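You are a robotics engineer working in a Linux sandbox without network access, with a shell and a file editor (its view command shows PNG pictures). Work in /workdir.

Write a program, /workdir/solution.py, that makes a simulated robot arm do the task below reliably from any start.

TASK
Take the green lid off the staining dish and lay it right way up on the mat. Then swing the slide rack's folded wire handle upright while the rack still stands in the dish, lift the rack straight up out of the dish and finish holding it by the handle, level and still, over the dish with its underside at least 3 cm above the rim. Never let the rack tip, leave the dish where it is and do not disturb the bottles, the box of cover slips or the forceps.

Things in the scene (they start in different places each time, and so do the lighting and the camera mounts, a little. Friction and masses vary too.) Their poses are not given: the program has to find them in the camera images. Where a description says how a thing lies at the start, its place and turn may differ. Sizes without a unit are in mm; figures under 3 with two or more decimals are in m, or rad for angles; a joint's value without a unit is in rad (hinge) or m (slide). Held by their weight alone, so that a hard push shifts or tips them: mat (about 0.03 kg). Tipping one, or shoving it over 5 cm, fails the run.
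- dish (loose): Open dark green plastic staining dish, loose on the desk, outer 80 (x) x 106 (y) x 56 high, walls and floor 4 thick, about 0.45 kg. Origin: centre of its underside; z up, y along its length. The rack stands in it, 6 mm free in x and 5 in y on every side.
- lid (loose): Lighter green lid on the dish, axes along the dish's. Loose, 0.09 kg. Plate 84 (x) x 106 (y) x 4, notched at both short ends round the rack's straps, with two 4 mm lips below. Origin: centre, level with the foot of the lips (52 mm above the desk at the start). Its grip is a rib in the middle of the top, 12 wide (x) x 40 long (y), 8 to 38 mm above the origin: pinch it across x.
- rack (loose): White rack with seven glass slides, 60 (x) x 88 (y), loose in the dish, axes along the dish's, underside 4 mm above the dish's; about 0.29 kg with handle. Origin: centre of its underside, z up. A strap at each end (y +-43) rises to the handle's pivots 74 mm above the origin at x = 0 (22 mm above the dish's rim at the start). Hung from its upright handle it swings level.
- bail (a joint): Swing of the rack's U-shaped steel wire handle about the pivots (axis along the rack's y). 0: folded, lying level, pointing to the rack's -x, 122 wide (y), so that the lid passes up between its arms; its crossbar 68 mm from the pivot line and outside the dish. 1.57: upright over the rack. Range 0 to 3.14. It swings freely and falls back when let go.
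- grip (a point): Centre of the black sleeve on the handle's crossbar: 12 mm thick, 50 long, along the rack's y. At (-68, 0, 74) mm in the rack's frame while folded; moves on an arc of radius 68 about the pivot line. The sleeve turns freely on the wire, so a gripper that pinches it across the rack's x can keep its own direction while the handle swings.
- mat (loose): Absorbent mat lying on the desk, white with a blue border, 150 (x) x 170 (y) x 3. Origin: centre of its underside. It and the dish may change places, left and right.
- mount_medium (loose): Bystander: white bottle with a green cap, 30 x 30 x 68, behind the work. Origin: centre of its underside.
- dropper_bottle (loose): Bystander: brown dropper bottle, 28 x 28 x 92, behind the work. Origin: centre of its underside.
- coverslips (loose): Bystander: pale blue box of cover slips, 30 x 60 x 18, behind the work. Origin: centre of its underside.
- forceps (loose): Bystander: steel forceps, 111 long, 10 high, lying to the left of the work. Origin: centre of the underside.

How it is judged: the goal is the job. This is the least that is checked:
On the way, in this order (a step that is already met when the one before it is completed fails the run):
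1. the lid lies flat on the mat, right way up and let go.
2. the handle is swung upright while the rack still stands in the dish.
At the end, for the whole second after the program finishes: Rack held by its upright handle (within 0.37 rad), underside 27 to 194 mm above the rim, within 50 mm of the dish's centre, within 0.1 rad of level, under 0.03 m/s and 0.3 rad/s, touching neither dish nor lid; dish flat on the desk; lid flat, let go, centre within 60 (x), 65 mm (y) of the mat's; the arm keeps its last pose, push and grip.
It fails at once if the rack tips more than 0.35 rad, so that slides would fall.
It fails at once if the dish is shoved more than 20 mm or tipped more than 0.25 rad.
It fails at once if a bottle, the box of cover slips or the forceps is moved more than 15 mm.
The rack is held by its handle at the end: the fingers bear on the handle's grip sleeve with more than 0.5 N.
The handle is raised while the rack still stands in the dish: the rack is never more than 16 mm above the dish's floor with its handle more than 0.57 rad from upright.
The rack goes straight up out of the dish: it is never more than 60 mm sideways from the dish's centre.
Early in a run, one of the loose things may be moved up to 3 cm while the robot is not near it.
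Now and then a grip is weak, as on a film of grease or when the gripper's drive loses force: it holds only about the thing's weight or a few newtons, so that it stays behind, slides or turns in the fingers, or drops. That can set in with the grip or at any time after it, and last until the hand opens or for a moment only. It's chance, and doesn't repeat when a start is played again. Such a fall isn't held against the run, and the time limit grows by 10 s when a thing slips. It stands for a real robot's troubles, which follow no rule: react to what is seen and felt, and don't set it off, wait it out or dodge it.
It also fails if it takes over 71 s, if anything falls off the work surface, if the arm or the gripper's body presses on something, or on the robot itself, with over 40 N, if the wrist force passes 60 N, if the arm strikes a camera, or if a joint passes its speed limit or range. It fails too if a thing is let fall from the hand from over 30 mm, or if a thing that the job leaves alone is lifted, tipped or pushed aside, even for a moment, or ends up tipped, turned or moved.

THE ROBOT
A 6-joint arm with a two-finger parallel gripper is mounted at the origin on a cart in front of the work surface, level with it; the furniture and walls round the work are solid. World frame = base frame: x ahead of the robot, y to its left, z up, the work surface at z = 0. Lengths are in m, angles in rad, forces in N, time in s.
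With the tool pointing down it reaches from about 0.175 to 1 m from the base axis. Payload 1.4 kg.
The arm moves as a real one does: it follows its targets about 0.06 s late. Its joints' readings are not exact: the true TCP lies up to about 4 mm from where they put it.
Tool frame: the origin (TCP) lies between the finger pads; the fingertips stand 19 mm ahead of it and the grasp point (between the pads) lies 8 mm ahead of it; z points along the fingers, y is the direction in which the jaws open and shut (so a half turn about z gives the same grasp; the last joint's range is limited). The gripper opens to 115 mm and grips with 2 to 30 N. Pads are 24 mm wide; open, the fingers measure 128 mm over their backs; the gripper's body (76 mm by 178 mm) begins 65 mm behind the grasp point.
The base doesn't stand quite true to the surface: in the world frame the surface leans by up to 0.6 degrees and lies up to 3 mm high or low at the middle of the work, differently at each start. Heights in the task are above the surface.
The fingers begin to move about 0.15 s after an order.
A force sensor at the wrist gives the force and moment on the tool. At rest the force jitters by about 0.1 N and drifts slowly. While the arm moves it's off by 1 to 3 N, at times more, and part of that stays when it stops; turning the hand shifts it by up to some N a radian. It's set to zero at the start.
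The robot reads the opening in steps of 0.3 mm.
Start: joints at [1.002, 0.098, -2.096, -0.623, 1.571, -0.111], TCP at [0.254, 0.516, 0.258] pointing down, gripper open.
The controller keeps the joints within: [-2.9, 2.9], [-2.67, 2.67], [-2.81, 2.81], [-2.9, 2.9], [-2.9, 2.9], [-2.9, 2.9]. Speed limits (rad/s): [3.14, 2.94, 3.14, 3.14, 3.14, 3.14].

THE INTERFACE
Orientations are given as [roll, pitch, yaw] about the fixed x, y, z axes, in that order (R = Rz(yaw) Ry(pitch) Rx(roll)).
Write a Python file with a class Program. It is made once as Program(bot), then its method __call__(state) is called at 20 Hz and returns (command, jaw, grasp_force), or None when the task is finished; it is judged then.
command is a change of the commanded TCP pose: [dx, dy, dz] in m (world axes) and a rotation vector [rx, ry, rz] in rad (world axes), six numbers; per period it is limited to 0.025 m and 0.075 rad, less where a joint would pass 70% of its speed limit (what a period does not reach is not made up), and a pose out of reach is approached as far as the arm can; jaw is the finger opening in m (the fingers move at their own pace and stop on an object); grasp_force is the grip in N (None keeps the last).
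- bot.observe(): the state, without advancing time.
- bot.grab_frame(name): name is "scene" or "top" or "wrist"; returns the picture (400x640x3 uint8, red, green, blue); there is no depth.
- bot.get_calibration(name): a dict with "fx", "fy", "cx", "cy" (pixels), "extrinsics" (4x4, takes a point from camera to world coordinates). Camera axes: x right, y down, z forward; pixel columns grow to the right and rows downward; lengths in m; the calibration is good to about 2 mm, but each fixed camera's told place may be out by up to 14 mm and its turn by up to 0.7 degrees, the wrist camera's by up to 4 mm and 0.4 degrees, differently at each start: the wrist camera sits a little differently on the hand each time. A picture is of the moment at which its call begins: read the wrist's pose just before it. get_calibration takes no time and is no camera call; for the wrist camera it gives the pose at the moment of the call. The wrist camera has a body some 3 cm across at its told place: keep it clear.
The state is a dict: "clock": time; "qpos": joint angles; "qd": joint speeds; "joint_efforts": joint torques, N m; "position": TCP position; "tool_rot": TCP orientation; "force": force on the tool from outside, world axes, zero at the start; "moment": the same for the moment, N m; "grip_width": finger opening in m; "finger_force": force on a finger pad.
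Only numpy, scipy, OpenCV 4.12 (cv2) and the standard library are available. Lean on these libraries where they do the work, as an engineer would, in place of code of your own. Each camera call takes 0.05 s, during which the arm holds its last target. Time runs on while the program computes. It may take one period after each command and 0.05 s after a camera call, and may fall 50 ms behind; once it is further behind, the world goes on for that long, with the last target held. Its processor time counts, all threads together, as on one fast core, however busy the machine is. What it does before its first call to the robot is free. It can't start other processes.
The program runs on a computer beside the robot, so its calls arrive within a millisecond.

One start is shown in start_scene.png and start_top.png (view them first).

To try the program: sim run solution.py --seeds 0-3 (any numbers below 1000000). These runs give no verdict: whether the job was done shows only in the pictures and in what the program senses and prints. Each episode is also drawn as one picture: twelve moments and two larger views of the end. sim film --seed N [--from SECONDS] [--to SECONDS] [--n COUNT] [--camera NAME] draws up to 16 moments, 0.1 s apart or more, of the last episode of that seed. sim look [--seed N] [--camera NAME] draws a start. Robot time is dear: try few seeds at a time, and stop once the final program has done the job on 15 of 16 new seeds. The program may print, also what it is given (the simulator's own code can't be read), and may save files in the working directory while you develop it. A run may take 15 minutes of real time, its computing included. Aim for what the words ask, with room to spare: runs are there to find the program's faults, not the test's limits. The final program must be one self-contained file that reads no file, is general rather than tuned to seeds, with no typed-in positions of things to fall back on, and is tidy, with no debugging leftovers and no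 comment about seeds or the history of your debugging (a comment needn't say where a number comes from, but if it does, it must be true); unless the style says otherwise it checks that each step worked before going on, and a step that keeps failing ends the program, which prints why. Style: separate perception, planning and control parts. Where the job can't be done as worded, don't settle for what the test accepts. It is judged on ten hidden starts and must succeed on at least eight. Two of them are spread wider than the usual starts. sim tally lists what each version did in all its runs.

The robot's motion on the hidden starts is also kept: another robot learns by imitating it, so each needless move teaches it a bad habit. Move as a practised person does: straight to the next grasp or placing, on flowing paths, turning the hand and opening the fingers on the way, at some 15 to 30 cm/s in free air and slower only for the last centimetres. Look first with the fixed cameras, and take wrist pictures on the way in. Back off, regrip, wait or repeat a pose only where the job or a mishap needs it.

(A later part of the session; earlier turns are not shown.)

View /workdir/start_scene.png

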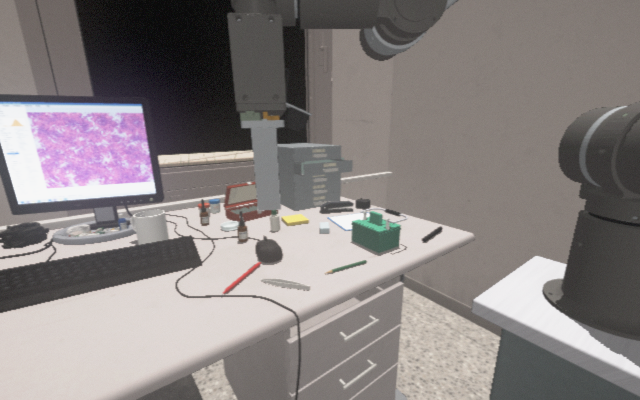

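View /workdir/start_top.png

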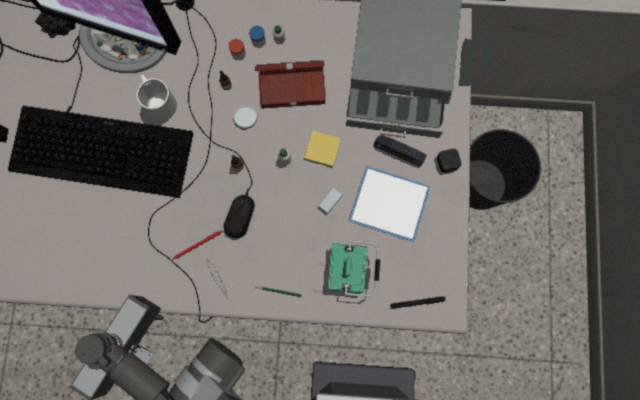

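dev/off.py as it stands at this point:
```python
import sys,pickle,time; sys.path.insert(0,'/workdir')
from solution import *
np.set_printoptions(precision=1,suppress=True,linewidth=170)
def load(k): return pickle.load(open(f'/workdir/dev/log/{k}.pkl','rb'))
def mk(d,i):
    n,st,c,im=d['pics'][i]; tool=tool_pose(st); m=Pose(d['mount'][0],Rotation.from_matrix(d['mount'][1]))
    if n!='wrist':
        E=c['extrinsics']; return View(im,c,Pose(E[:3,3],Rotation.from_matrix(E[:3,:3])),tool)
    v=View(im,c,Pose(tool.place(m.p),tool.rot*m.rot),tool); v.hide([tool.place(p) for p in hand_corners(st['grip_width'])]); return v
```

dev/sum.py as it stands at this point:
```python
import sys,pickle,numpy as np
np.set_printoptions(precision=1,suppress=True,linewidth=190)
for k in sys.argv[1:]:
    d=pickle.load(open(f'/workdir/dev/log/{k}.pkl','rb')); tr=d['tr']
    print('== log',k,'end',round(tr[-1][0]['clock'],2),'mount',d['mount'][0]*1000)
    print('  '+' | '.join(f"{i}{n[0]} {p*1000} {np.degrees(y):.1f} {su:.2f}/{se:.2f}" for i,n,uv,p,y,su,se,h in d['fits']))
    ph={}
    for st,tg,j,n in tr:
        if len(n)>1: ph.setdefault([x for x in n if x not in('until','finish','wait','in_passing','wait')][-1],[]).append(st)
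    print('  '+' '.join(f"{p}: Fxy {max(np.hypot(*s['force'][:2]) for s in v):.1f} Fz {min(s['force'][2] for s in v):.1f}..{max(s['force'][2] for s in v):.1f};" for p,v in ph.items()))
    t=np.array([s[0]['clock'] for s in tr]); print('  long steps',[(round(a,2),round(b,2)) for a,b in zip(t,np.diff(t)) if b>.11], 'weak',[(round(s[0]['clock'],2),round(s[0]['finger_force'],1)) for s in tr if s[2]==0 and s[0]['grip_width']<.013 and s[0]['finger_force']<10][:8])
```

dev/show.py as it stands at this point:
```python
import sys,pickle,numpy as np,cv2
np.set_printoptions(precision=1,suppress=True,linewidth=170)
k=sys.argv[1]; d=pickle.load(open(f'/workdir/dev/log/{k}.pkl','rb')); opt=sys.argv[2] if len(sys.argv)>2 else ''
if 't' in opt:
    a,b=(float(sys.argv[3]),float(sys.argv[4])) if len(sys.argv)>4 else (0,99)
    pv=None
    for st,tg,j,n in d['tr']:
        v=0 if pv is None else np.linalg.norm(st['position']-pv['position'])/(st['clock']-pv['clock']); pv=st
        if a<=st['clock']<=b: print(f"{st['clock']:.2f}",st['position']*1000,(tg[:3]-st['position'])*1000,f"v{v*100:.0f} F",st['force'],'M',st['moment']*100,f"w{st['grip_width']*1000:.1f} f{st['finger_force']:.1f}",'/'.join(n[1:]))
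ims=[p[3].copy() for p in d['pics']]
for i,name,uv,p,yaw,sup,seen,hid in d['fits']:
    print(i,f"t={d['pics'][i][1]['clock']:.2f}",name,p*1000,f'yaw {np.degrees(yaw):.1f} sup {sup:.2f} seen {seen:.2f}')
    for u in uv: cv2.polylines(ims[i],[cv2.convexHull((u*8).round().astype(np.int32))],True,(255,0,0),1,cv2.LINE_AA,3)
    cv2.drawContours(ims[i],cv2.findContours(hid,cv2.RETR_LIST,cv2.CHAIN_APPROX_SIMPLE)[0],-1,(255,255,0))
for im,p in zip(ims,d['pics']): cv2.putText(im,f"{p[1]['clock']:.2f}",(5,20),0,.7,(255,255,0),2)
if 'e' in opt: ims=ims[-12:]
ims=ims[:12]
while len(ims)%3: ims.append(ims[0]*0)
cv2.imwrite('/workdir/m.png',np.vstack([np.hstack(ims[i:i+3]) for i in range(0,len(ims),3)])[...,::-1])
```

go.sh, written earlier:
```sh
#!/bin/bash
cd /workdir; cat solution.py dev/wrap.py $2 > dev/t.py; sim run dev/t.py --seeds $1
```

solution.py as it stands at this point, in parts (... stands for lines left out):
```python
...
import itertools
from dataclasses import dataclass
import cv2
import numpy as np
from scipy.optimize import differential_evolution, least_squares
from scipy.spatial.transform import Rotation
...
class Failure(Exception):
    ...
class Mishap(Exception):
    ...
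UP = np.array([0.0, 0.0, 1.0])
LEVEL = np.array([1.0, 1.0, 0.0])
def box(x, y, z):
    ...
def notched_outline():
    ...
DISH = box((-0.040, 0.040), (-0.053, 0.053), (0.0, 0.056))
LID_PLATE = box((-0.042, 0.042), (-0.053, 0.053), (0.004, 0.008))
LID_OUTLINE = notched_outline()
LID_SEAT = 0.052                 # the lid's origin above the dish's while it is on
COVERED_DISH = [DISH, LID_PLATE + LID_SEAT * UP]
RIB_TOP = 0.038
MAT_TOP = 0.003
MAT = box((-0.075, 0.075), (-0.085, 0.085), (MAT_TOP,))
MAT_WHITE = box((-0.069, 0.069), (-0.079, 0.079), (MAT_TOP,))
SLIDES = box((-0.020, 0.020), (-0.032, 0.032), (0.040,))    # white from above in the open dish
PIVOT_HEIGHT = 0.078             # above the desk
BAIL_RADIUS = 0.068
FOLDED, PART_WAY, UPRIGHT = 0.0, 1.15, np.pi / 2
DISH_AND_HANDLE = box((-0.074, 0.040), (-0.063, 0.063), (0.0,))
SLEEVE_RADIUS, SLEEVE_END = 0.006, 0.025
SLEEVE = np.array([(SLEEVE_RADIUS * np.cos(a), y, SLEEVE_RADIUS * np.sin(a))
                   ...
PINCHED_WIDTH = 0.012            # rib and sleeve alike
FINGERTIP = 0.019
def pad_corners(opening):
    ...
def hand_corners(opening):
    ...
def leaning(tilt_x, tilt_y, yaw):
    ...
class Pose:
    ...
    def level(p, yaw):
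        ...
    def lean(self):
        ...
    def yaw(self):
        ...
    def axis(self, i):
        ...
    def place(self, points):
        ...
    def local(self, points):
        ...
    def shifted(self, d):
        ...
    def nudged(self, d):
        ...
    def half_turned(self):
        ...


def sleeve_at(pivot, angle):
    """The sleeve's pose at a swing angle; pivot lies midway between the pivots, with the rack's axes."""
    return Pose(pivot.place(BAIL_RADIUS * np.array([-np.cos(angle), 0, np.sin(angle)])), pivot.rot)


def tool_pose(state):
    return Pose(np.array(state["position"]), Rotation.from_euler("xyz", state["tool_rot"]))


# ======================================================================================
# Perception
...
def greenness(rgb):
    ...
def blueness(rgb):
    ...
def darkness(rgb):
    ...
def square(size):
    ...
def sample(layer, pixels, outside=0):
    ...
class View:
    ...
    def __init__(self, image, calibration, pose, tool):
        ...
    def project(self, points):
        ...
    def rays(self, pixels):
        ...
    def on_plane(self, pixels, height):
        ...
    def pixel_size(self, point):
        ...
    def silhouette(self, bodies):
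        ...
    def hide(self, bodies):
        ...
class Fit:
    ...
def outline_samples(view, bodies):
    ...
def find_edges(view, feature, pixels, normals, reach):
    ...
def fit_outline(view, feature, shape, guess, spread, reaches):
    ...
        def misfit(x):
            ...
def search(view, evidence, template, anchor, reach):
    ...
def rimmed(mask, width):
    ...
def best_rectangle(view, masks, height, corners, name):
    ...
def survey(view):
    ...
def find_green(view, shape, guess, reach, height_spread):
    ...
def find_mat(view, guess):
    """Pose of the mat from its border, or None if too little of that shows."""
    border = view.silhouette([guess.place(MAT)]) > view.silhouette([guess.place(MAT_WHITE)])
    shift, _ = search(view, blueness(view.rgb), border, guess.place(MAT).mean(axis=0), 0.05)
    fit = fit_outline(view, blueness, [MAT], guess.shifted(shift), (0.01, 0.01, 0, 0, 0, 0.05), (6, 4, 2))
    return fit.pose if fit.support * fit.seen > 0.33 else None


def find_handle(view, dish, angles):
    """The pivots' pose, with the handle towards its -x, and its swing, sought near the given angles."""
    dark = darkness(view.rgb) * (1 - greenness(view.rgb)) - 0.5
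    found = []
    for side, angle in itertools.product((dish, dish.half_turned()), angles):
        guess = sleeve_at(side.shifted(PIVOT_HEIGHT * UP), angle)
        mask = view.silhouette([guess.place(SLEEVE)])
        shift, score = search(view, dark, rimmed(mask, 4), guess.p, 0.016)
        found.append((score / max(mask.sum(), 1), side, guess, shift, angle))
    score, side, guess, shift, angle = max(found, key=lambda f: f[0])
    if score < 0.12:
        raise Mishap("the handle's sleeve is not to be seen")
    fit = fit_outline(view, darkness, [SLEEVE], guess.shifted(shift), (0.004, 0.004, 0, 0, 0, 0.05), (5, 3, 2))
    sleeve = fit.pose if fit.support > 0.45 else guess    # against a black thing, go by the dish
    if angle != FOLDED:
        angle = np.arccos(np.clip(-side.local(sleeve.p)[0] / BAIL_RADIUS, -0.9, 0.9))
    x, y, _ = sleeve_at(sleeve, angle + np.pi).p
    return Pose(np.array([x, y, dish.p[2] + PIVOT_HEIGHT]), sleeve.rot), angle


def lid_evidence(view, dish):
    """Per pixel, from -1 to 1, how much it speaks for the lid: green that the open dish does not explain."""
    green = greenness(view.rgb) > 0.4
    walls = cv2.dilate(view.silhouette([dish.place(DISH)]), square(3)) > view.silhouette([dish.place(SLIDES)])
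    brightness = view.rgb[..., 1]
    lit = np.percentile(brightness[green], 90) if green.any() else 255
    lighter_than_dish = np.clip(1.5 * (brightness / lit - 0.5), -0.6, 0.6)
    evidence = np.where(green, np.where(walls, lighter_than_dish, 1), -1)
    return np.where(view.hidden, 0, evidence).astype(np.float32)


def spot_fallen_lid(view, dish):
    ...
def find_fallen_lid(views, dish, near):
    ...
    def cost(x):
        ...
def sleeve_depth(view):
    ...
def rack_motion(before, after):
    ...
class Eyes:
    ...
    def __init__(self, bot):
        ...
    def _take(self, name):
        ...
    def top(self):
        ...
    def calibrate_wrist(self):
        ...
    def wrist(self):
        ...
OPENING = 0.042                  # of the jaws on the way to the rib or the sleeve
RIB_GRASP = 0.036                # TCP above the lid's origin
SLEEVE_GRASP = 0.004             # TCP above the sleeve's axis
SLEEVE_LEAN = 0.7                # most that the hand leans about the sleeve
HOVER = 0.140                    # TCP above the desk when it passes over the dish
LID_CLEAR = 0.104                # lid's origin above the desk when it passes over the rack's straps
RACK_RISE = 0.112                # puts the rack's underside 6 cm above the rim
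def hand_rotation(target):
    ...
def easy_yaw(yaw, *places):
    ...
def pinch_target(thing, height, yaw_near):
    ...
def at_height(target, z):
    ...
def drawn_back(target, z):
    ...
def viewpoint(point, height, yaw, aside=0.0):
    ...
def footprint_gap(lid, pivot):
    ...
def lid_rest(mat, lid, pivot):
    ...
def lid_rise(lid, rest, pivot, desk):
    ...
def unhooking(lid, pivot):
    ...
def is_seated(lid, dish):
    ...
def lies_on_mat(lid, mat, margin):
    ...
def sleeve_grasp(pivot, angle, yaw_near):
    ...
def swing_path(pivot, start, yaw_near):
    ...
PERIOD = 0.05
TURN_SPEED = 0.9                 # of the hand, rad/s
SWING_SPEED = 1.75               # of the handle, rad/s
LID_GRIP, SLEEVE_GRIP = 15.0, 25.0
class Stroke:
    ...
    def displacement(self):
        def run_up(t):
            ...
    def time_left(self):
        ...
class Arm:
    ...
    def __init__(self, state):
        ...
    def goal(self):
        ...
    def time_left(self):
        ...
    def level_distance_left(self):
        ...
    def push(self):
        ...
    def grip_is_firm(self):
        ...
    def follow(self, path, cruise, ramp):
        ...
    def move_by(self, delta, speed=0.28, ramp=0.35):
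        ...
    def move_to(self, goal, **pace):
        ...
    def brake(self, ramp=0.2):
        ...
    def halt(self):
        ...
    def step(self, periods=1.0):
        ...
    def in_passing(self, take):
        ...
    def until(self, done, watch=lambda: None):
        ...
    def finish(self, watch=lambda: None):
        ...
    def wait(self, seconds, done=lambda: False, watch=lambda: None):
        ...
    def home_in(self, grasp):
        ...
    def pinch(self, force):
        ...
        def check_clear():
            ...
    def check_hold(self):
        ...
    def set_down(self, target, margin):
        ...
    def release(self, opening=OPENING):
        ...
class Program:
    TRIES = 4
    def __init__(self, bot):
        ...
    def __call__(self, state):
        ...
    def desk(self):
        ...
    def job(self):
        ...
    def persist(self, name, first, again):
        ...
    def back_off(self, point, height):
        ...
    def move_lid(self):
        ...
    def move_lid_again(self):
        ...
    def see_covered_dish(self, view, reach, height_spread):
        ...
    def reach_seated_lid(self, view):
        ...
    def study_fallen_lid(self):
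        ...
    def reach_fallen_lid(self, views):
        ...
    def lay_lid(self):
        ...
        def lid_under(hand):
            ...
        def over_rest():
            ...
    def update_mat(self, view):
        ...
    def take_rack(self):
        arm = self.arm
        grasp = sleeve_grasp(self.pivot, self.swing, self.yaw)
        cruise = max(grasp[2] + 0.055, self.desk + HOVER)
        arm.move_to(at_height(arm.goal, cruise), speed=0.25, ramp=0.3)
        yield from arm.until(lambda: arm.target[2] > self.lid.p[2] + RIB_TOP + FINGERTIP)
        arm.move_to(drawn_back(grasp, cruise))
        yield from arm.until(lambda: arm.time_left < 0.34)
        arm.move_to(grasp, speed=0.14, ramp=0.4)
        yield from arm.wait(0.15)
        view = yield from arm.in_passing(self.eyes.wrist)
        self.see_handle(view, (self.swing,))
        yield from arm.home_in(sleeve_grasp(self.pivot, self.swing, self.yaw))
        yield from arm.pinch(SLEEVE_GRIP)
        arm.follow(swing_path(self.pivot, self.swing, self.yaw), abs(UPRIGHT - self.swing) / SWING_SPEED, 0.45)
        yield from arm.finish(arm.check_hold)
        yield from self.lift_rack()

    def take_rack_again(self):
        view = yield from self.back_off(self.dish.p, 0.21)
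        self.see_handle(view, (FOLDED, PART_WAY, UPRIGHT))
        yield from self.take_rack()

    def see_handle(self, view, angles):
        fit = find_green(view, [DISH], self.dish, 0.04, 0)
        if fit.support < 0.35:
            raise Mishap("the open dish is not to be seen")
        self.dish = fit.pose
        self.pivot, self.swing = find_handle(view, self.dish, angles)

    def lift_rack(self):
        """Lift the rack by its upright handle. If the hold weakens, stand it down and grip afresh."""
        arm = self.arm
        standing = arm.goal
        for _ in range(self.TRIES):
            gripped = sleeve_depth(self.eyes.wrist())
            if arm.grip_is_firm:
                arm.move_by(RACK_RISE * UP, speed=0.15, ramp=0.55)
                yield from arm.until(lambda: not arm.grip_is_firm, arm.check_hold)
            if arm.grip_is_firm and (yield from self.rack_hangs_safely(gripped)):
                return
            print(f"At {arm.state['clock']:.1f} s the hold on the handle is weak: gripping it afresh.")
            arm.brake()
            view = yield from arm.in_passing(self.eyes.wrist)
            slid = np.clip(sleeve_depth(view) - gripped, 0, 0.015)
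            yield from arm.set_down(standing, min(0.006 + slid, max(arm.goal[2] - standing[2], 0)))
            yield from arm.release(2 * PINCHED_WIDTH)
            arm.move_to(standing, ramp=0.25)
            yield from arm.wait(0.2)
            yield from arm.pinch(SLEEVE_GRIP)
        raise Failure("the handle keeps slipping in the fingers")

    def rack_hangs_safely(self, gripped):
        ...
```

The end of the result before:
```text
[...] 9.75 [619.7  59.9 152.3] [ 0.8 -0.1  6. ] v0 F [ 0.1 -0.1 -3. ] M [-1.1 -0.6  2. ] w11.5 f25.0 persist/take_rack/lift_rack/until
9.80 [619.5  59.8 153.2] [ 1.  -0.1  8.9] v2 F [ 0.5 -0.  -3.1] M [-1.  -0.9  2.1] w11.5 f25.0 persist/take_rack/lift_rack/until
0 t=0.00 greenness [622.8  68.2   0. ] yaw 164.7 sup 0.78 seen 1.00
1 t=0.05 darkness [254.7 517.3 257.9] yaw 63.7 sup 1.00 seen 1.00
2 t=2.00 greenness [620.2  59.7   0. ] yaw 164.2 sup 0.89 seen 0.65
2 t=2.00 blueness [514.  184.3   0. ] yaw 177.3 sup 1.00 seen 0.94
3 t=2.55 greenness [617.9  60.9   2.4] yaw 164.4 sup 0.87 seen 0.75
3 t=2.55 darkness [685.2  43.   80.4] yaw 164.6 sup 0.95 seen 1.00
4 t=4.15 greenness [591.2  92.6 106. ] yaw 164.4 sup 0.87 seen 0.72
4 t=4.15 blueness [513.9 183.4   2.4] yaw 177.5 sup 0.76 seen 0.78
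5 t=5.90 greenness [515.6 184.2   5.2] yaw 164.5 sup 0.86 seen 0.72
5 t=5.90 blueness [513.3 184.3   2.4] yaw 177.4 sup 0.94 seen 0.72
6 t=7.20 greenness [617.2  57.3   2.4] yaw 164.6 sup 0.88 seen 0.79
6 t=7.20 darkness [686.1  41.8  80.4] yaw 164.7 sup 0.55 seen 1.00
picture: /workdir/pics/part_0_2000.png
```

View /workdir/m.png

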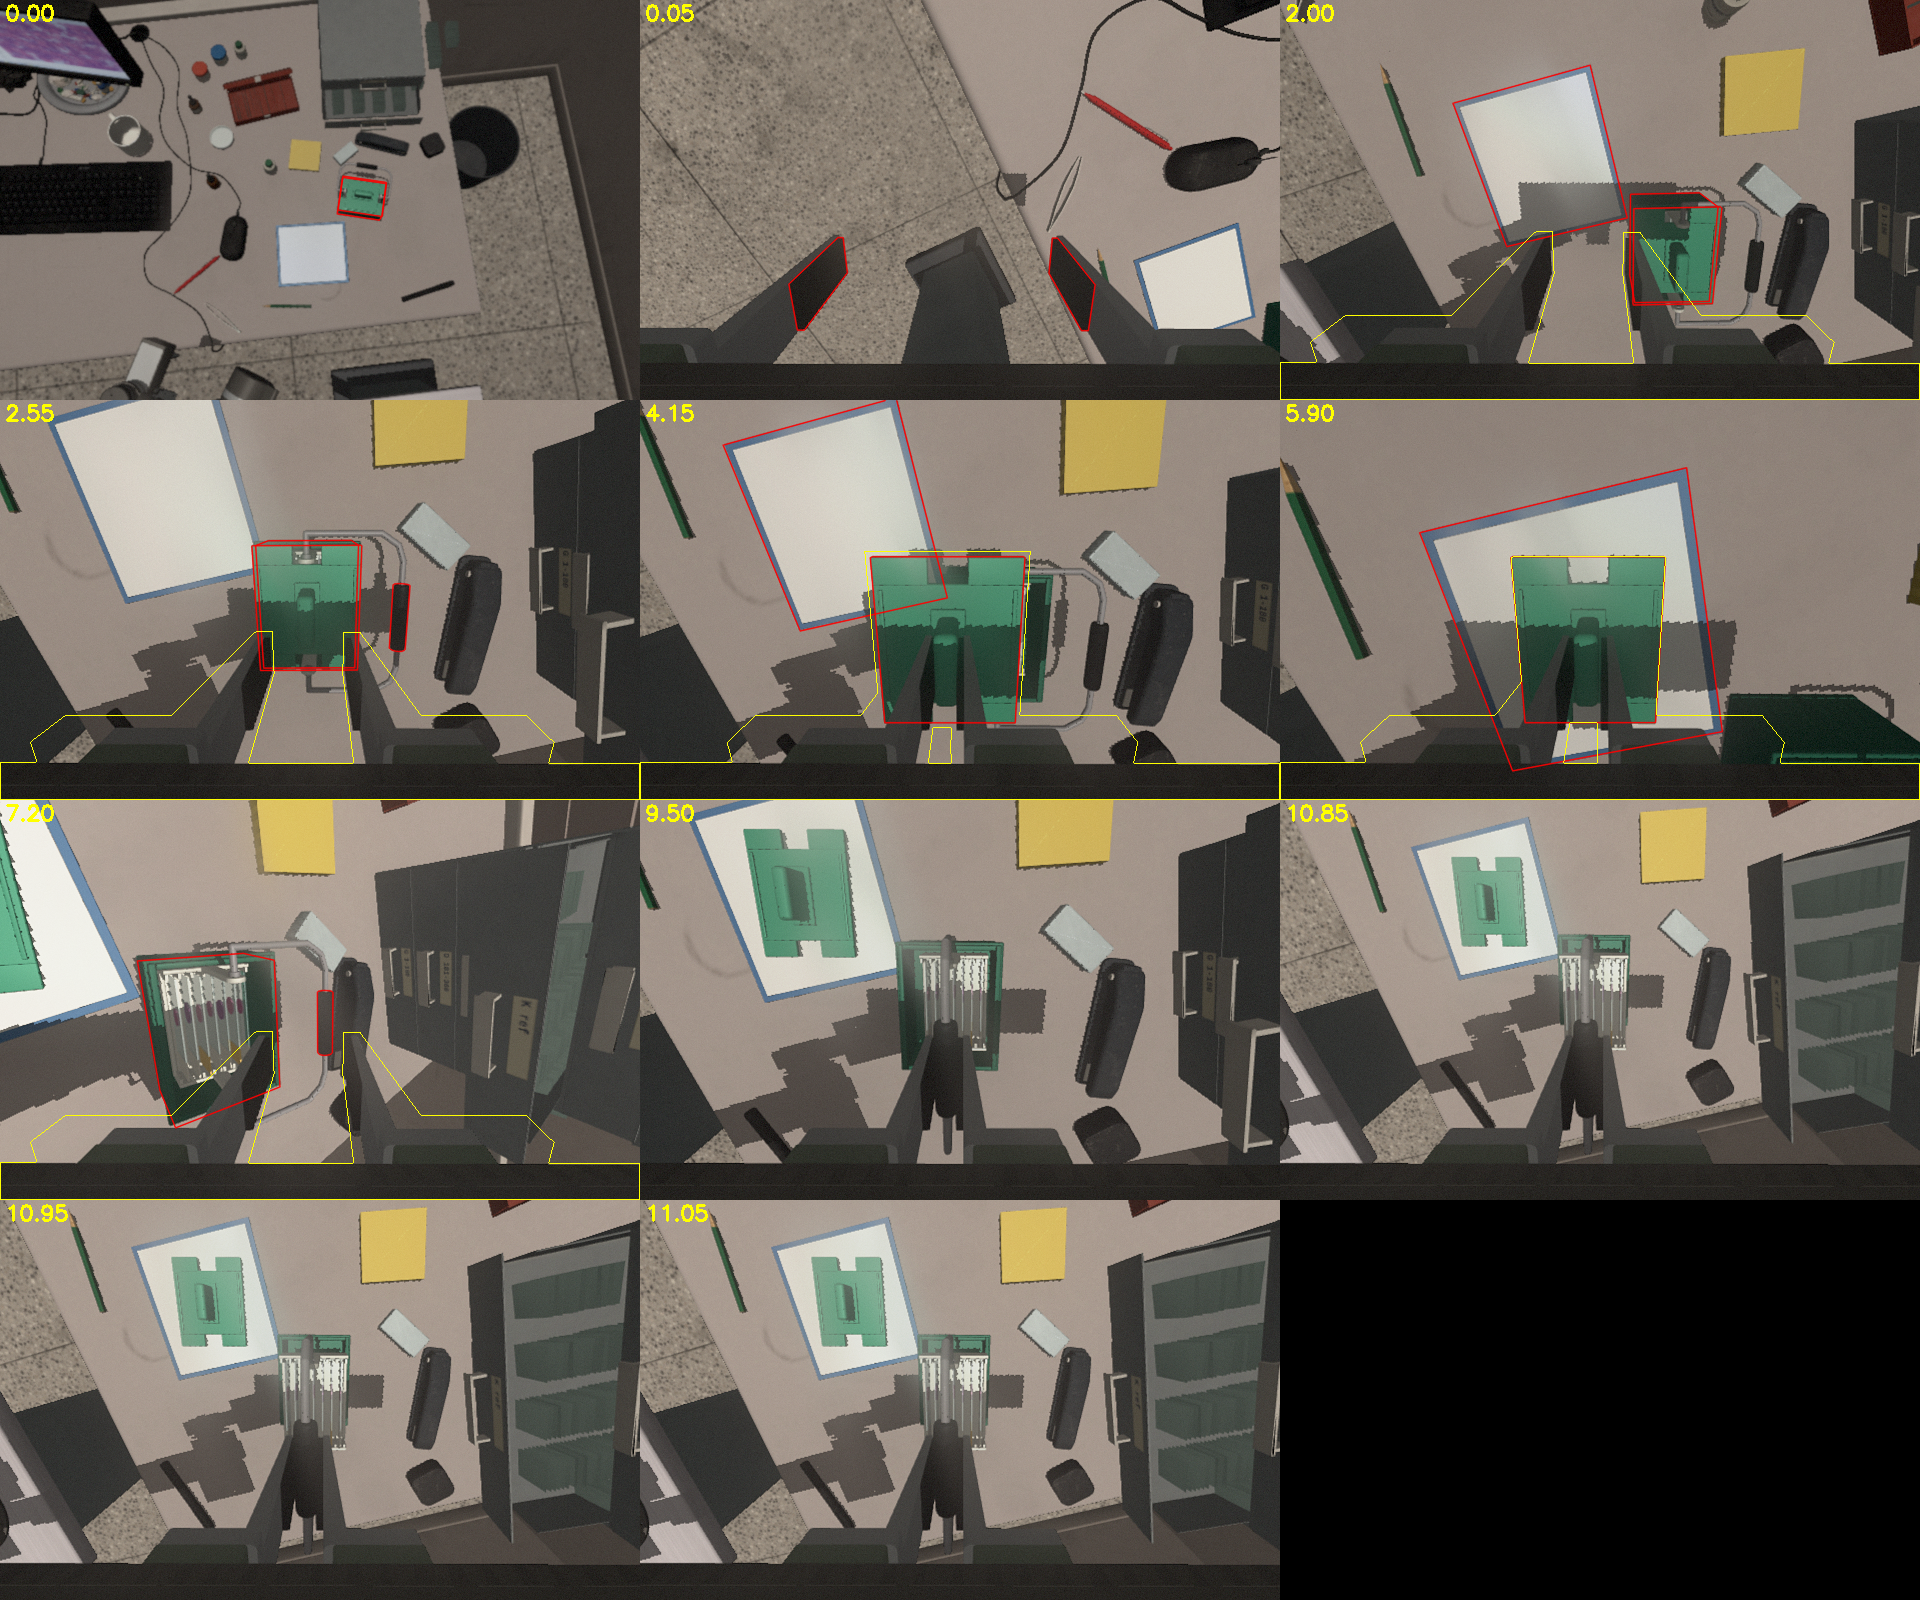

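```bash
cd /workdir; python3 - <<'E'
s=open('solution.py').read()
def rep(a,b):
    global s
    assert s.count(a)==1,a
    s=s.replace(a,b)
a=s.index("def find_handle"); b=s.index("def lid_evidence")
s=s[:a]+'''def find_sleeve(view, guess, reach):
    """How clearly a black bar shows near the guess, and its pose: the guess if the outline is unclear."""
    dark = darkness(view.rgb) * (1 - greenness(view.rgb)) - 0.5
    mask = view.silhouette([guess.place(SLEEVE)])
    shift, score = search(view, dark, rimmed(mask, 4), guess.p, reach)
    contrast = score / max(mask.sum(), 1)
    if contrast < 0.2:
        return contrast, guess
    fit = fit_outline(view, darkness, [SLEEVE], guess.shifted(shift), (0.004, 0.004, 0, 0, 0, 0.05), (5, 3, 2))
    return contrast, fit.pose if fit.support > 0.6 else guess


def find_handle(view, dish, angles):
    """The pivots' pose, with the handle towards its -x, and its swing, sought near the given angles."""
    found = [(*find_sleeve(view, sleeve_at(side.shifted(PIVOT_HEIGHT * UP), angle), 0.016), side, angle)
             for side, angle in itertools.product((dish, dish.half_turned()), angles)]
    contrast, sleeve, side, angle = max(found, key=lambda f: f[0])
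    if contrast < 0.12:
        raise Mishap("the handle's sleeve is not to be seen")
    if angle != FOLDED:
        angle = np.arccos(np.clip(-side.local(sleeve.p)[0] / BAIL_RADIUS, -0.9, 0.9))
    x, y, _ = pivot_of(sleeve, angle).p
    return Pose(np.array([x, y, dish.p[2] + PIVOT_HEIGHT]), sleeve.rot), angle


'''+s[b:]
rep('''def tool_pose(state):''','''def pivot_of(sleeve, angle):
    return sleeve_at(sleeve, angle + np.pi)


def tool_pose(state):''')
rep("        self.see_handle(view, (self.swing,))\n","        self.update_handle(view)\n")
a=s.index("        self.see_handle(view, (FOLDED, PART"); b=s.index("    def lift_rack")
s=s[:a]+'''        fit = find_green(view, [DISH], self.dish, 0.04, 0)
        if fit.support < 0.3:
            raise Mishap("the open dish is not to be seen")
        self.dish = fit.pose
        self.pivot, self.swing = find_handle(view, self.dish, (FOLDED, PART_WAY, UPRIGHT))
        yield from self.take_rack()

    def update_handle(self, view):
        """Find the handle anew if the dish has been moved; otherwise refine the earlier sighting."""
        fit = find_green(view, [DISH], self.dish, 0.04, 0)
        if fit.support > 0.4 and np.linalg.norm(fit.pose.p - self.dish.p) > 0.010:
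            self.dish = fit.pose
            self.pivot, self.swing = find_handle(view, self.dish, (self.swing,))
        else:
            _, sleeve = find_sleeve(view, sleeve_at(self.pivot, self.swing), 0.012)
            self.pivot = pivot_of(sleeve, self.swing)

    def swing_handle(self):
        """Swing the pinched handle upright. If that has taken the rack's weight, ease it back down."""
        arm = self.arm
        unloaded = arm.push
        arm.follow(swing_path(self.pivot, self.swing, self.yaw), abs(UPRIGHT - self.swing) / SWING_SPEED, 0.45)
        yield from arm.finish(arm.check_hold)
        arm.move_by(-0.003 * UP, speed=0.008, ramp=0.1)
        yield from arm.until(lambda: arm.push > unloaded - 1.2, arm.check_hold)
        arm.brake(PERIOD)

'''+s[b:]
rep('''        yield from arm.pinch(SLEEVE_GRIP)
        arm.follow(swing_path(self.pivot, self.swing, self.yaw), abs(UPRIGHT - self.swing) / SWING_SPEED, 0.45)
        yield from arm.finish(arm.check_hold)
''','''        yield from arm.pinch(SLEEVE_GRIP)
        yield from self.swing_handle()
''')
open('solution.py','w').write(s)
E
(cd dev; python3 - <<'E'
from off import *
o=[]
for k in range(1,48):
    d=load(k); g=[f for f in d['fits'] if f[0]==3 and f[1]=='greenness'][0]; v=mk(d,3); dish=Pose.level(g[3],g[4])
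    t=time.process_time(); p,a=find_handle(v,dish,(FOLDED,)); t=time.process_time()-t
    o.append((max(find_sleeve(v,sleeve_at(s.shifted(PIVOT_HEIGHT*UP),0),.016)[0] for s in(dish,dish.half_turned())),np.linalg.norm((p.p-dish.p)[:2])*1000,t*1000))
print(np.min(o,0).round(2).tolist(),np.max(o,0).round(2).tolist())
E
); for s in 2000 124; do dev/go.sh $s | grep -v drawn; done; rm -f dev/lock*; touch dev/lock0 dev/lock3 dev/lock5; dev/go.sh 40-42 dev/inj_rack.py | grep -v drawn;  python3 dev/sum.py 48 49 50 51 52; python3 dev/show.py 48 t 9.3 10.1 | cut -c1-150 | grep -v sup
```

```text
[0.23, 0.06, 7.93] [0.45, 3.66, 14.74]
seed 2000: ran (12.6 s)
  peaks (forces smoothed over 0.04 s; joint_speed as a share of its limit): {'wrist_N': 7.71, 'joint_speed': 0.45}
  printed:
    Done: the lid lies on the mat and the rack hangs by its handle over the dish.
    log 48 d0.4 d0.0 d0.1 m0.23 d0.2 m0.06
1 run
seed 124: ran (12.8 s)
  peaks (forces smoothed over 0.04 s; joint_speed as a share of its limit): {'wrist_N': 4.27, 'joint_speed': 0.47}
  printed:
    Done: the lid lies on the mat and the rack hangs by its handle over the dish.
    log 49 d-2.0 d-1.6 d-1.6 m0.17 d-1.6 m0.16
1 run
seed 40: ran (15.45 s)
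  peaks (forces smoothed over 0.04 s; joint_speed as a share of its limit): {'wrist_N': 9.23, 'joint_speed': 0.47}
  printed:
    mode ('weak', 0.1)
    At 10.4 s the hold on the handle is weak: gripping it afresh.
    Done: the lid lies on the mat and the rack hangs by its handle over the dish.
    log 52 d8.7 d9.3 d-1.4 d-1.6 d-1.7 m0.21 d-1.6 m0.21
seed 41: ran (16.6 s)
  peaks (forces smoothed over 0.04 s; joint_speed as a share of its limit): {'wrist_N': 10.57, 'joint_speed': 0.45}
  printed:
    mode ('open', 0.072)
    At 10.2 s the hold on the handle is weak: gripping it afresh.
    At 10.3 s, while lifting the rack: it slipped out of the fingers.
    Done: the lid lies on the mat and the rack hangs by its handle over the dish.
    log 50 d1.1 d-0.9 d1.1 d1.0 d1.1 m0.17 d1.1 m0.07
seed 42: ran (16.65 s)
  peaks (forces smoothed over 0.04 s; joint_speed as a share of its limit): {'wrist_N': 7.52, 'joint_speed': 0.28}
  printed:
    mode ('open', 0.15)
    At 10.2 s the hold on the handle is weak: gripping it afresh.
    At 10.4 s, while lifting the rack: it slipped out of the fingers.
    Done: the lid lies on the mat and the rack hangs by its handle over the dish.
    log 51 d1.1 d6.6 d2.2 d2.2 d2.2 m0.09 d2.3 m0.02
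3 run
== log 48 end 11.25 mount [  73.3    7.8 -129.6]
  0g [622.8  68.2   0. ] 164.7 0.78/1.00 | 1d [254.7 517.3 257.9] 63.7 1.00/1.00 | 2g [620.2  59.7   0. ] 164.2 0.89/0.65 | 2b [514.  184.3   0. ] 177.3 1.00/0.94 | 3g [617.9  60.9   2.4] 164.4 0.87/0.75 | 3d [685.2  43.   80.4] 164.6 0.95/1.00 | 4g [591.2  92.6 106. ] 164.4 0.87/0.72 | 4b [513.9 183.4   2.4] 177.5 0.76/0.78 | 5g [515.6 184.2   5.2] 164.5 0.86/0.72 | 5b [513.3 184.3   2.4] 177.4 0.94/0.72 | 6g [617.2  57.3   2.4] 164.6 0.88/0.79
  move_lid: Fxy 2.8 Fz -1.1..1.3; pinch: Fxy 1.3 Fz -0.8..1.1; lay_lid: Fxy 2.9 Fz -2.1..0.3; set_down: Fxy 1.2 Fz -2.2..0.3; release: Fxy 1.6 Fz 0.8..9.0; take_rack: Fxy 1.5 Fz -1.6..1.9; swing_handle: Fxy 1.5 Fz -2.9..0.6; lift_rack: Fxy 0.9 Fz -4.1..1.4; rack_hangs_safely: Fxy 0.3 Fz -2.6..-2.5;
  long steps [(np.float64(0.0), np.float64(0.15))] weak []
== log 49 end 11.45 mount [  75.8    7.2 -132.3]
  0g [642.7   6.    0. ] 165.4 0.95/1.00 | 1d [254.  514.  254.5] 64.1 0.99/1.00 | 2g [624.3  11.2   0. ] 164.8 0.97/0.86 | 2b [575.2 185.2   0. ] 3.4 1.00/0.91 | 3g [623.8  10.5  -2.1] 165.0 0.87/0.76 | 3d [690.7  -7.5  75.9] 165.8 0.81/1.00 | 4g [608.3  62.  100.8] 165.0 0.59/0.73 | 4b [558.8 186.3  -2.1] 3.5 0.76/0.59 | 5g [559.8 186.1   2.9] 165.0 0.85/0.72 | 5b [561.2 150.6  -2.1] 3.3 0.41/0.49 | 6g [623.4  10.1  -2.1] 165.2 0.90/0.69 | 6d [690.4  -7.3  75.9] 168.1 0.48/1.00
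  move_lid: Fxy 2.6 Fz -0.7..1.0; pinch: Fxy 1.0 Fz -1.0..1.1; lay_lid: Fxy 2.8 Fz -2.2..0.2; set_down: Fxy 1.5 Fz -1.7..0.1; release: Fxy 0.4 Fz -1.4..1.6; take_rack: Fxy 1.6 Fz -1.9..2.0; swing_handle: Fxy 1.1 Fz -3.7..0.0; lift_rack: Fxy 1.1 Fz -4.4..0.3; rack_hangs_safely: Fxy 0.4 Fz -3.9..-3.7;
  long steps [(np.float64(0.0), np.float64(0.15))] weak []
== log 50 end 15.25 mount [  70.4    7.7 -128.3]
  0g [520.6 161.4   0. ] 157.7 0.98/1.00 | 1d [256.2 518.8 259.7] 63.8 0.99/1.00 | 2g [534.7 156.1   0. ] 157.9 0.93/0.74 | 2b [559.3 -68.9   0. ] 3.6 0.76/0.17 | 3g [533.1 157.3   1.8] 157.8 0.86/0.75 | 3d [596.1 130.7  79.8] 158.3 0.88/1.00 | 4g [536.7  60.7 105.1] 157.9 0.84/0.72 | 4b [572.5 -72.3   1.8] 3.9 1.00/0.29 | 5b [557.3 -67.5  -0. ] 3.6 0.62/1.00 | 6g [572.1 -71.9   7.3] 157.8 0.85/0.72 | 6b [571.5 -71.5   1.8] 3.9 0.76/0.71 | 7g [533.3 157.    1.8] 157.9 0.88/0.71 | 7d [596.7 129.9  79.8] 158.0 0.95/1.00 | 10g [533.7 159.4   1.8] 157.9 0.50/1.00 | 10d [540.1 153.  147.8] 157.4 0.91/1.00 | 10d [540.1 153.  147.8] -22.6 0.91/1.00 | 11g [535.  156.6   1.8] 157.6 0.66/0.90 | 11d [539.9 152.6 147.3] 157.3 0.90/1.00
  move_lid: Fxy 2.6 Fz -1.0..1.2; pinch: Fxy 0.9 Fz -0.8..0.6; lay_lid: Fxy 1.2 Fz -2.5..0.8; update_mat: Fxy 2.0 Fz -1.5..-0.9; set_down: Fxy 2.0 Fz -1.6..1.7; release: Fxy 2.8 Fz -0.8..11.0; take_rack: Fxy 1.9 Fz -1.3..1.5; swing_handle: Fxy 1.2 Fz -2.6..2.3; lift_rack: Fxy 1.1 Fz -3.2..1.4; back_off: Fxy 0.7 Fz -0.1..0.3; rack_hangs_safely: Fxy 0.3 Fz -2.5..-2.4;
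  long steps [(np.float64(0.0), np.float64(0.15))] weak []
== log 51 end 15.3 mount [  73.8    9.3 -130.3]
  0g [567.4 127.9   0. ] 76.4 0.87/1.00 | 1d [253.7 517.3 256.7] 64.0 0.95/1.00 | 2g [564.4 137.5  -0. ] 76.7 0.79/1.00 | 2b [490.  -65.8   0. ] 10.1 0.96/1.00 | 3g [562.8 138.3   2. ] 76.8 0.87/0.74 | 4g [528.8  47.1 106.6] 76.8 0.80/0.72 | 4b [499.8 -84.6   2. ] 9.9 0.89/0.79 | 5g [500.4 -84.4   4.3] 76.7 0.86/0.72 | 5b [498.6 -85.5   2. ] 10.0 0.86/0.75 | 6g [563.1 139.    2. ] 77.1 0.91/0.82 | 6d [547.3  71.7  80. ] 77.0 0.92/1.00 | 9g [566.9 141.1   2. ] 76.8 0.48/1.00 | 9d [566.2 144.2 148. ] 74.8 0.93/1.00 | 9d [566.2 144.2 148. ] -105.2 0.93/1.00 | 10g [564.7 141.6   2. ] 76.7 0.65/0.92 | 10d [565.7 144.3 148. ] 75.2 0.84/1.00
  move_lid: Fxy 1.7 Fz -0.8..1.0; pinch: Fxy 0.8 Fz -1.2..0.8; lay_lid: Fxy 1.5 Fz -1.6..0.2; set_down: Fxy 2.1 Fz -1.7..0.3; release: Fxy 3.1 Fz -0.9..10.2; take_rack: Fxy 2.2 Fz -1.4..1.5; swing_handle: Fxy 1.2 Fz -3.0..3.7; lift_rack: Fxy 1.5 Fz -4.9..5.2; back_off: Fxy 1.2 Fz -0.8..1.0; rack_hangs_safely: Fxy 0.3 Fz -3.8..-3.5;
  long steps [(np.float64(0.0), np.float64(0.15))] weak []
== log 52 end 14.1 mount [  73.5    9.8 -134. ]
  0g [484.1  -3.6   0. ] 28.1 0.81/1.00 | 1d [252.2 516.9 253.1] 63.9 1.00/1.00 | 2g [508.7   3.7   0. ] 28.6 0.85/0.68 | 2b [490.6 168.5   0. ] -179.5 0.97/1.00 | 3g [505.2   8.8   1.5] 28.6 0.87/0.80 | 3d [566.1  41.9  79.5] -150.4 0.76/1.00 | 4g [502.5  50.1 108.3] 28.5 0.86/0.70 | 4b [490.2 195.5   1.5] -179.8 1.00/0.55 | 5g [491.7 196.5   5.5] 28.6 0.86/0.72 | 5b [490.2 192.6   1.5] -179.8 0.98/0.70 | 6g [506.3   6.6   1.5] 28.5 0.88/0.62 | 6d [568.1  40.2  79.5] -151.2 0.86/1.00
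  move_lid: Fxy 2.4 Fz -1.2..1.4; pinch: Fxy 1.4 Fz -0.7..0.9; lay_lid: Fxy 2.6 Fz -2.1..-0.1; set_down: Fxy 1.6 Fz -3.9..0.3; release: Fxy 3.9 Fz -2.7..11.4; take_rack: Fxy 2.7 Fz -1.5..2.1; swing_handle: Fxy 0.9 Fz -4.1..-0.2; lift_rack: Fxy 1.0 Fz -4.3..1.1; rack_hangs_safely: Fxy 0.4 Fz -3.2..-3.2;
  long steps [(np.float64(0.0), np.float64(0.15))] weak [(10.4, 2.0), (10.45, 2.0), (10.55, 2.0), (10.6, 2.0), (10.65, 2.0), (10.7, 2.0), (10.75, 2.0), (10.8, 2.0)]
9.30 [625.3  59.5 154. ] [-4.2  1.1 -1.7] v7 F [-0.1 -0.6 -2.3] M [1.2 4.8 2.6] w11.5 f25.0 persist/take_rack/swing_handle/finish/until
9.35 [622.6  60.3 154.4] [-2.5  0.6 -2. ] v6 F [-0.3 -0.5 -2.5] M [-0.4  3.7  2.4] w11.5 f25.0 persist/take_rack/swing_handle/finish/until
9.40 [620.8  60.8 154.3] [-1.   0.3 -2. ] v4 F [ 0.2 -0.6 -2.5] M [-2.4  2.2  1.8] w11.5 f25.0 persist/take_rack/swing_handle/finish/until
9.45 [619.6  61.1 153.9] [ 0.1 -0.  -1.6] v3 F [ 0.  -0.4 -2.4] M [-1.4  0.2  1.5] w11.5 f25.0 persist/take_rack/swing_handle/finish/until
9.50 [619.   61.3 153.4] [ 0.6 -0.2 -1.1] v2 F [ 0.3 -0.4 -2.9] M [-0.5  2.5  2.7] w11.5 f25.0 persist/take_rack/swing_handle/until
9.55 [618.9  61.3 153.1] [ 0.7 -0.2 -1.1] v1 F [ 0.4 -0.1 -2.5] M [-0.5  1.1  2.4] w11.5 f25.0 persist/take_rack/swing_handle/until
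9.60 [619.   61.3 152.7] [ 0.7 -0.2 -1.2] v1 F [ 0.3  0.1 -2.4] M [-0.7 -0.   2.3] w11.5 f25.0 persist/take_rack/swing_handle/until
9.65 [618.9  61.2 152.1] [ 0.8 -0.2 -0.9] v1 F [ 0.1 -0.1 -2.2] M [-1.7  1.3  2. ] w11.5 f25.0 persist/take_rack/swing_handle/until
9.70 [619.   61.2 151.6] [ 0.6 -0.2 -0.6] v1 F [0.2 0.2 1.1] M [3.8 0.6 2.1] w11.5 f25.0 persist/take_rack/lift_rack/until
9.80 [619.9  61.1 151.6] [-0.3 -0.1 -0.1] v1 F [ 0.3 -0.7  1.4] M [-7.7  2.3  2.1] w11.5 f25.0 persist/take_rack/lift_rack/until
9.85 [620.1  61.1 151.6] [-0.4 -0.1  0.8] v0 F [ 0.2 -0.7  0.8] M [-7.   2.3  3.1] w11.5 f25.0 persist/take_rack/lift_rack/until
9.90 [620.   61.1 151.5] [-0.4 -0.1  2.7] v0 F [ 0.4 -0.7  0.6] M [-7.9  0.6  3.2] w11.5 f25.0 persist/take_rack/lift_rack/until
9.95 [619.8  61.1 151.6] [-0.1 -0.1  5.4] v1 F [ 0.7  0.2 -0.8] M [ 7.3 -4.8  1.4] w11.5 f25.0 persist/take_rack/lift_rack/until
10.00 [619.   61.1 151.9] [ 0.7 -0.1  8.8] v2 F [ 0.3 -0.1 -3.4] M [-0.4 -0.9  1.9] w11.5 f25.0 persist/take_rack/lift_rack/until
10.05 [618.3  61.1 153.6] [ 1.4 -0.1 11.9] v4 F [-0.1 -0.4 -3.6] M [-4.8  0.7  0.8] w11.5 f25.0 persist/take_rack/lift_rack/until
10.10 [618.1  61.1 157.1] [ 1.5 -0.1 14.1] v7 F [-0.4 -0.4 -3.8] M [ 1.4 -1.7  1.8] w11.5 f25.0 persist/take_rack/lift_rack/until
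```

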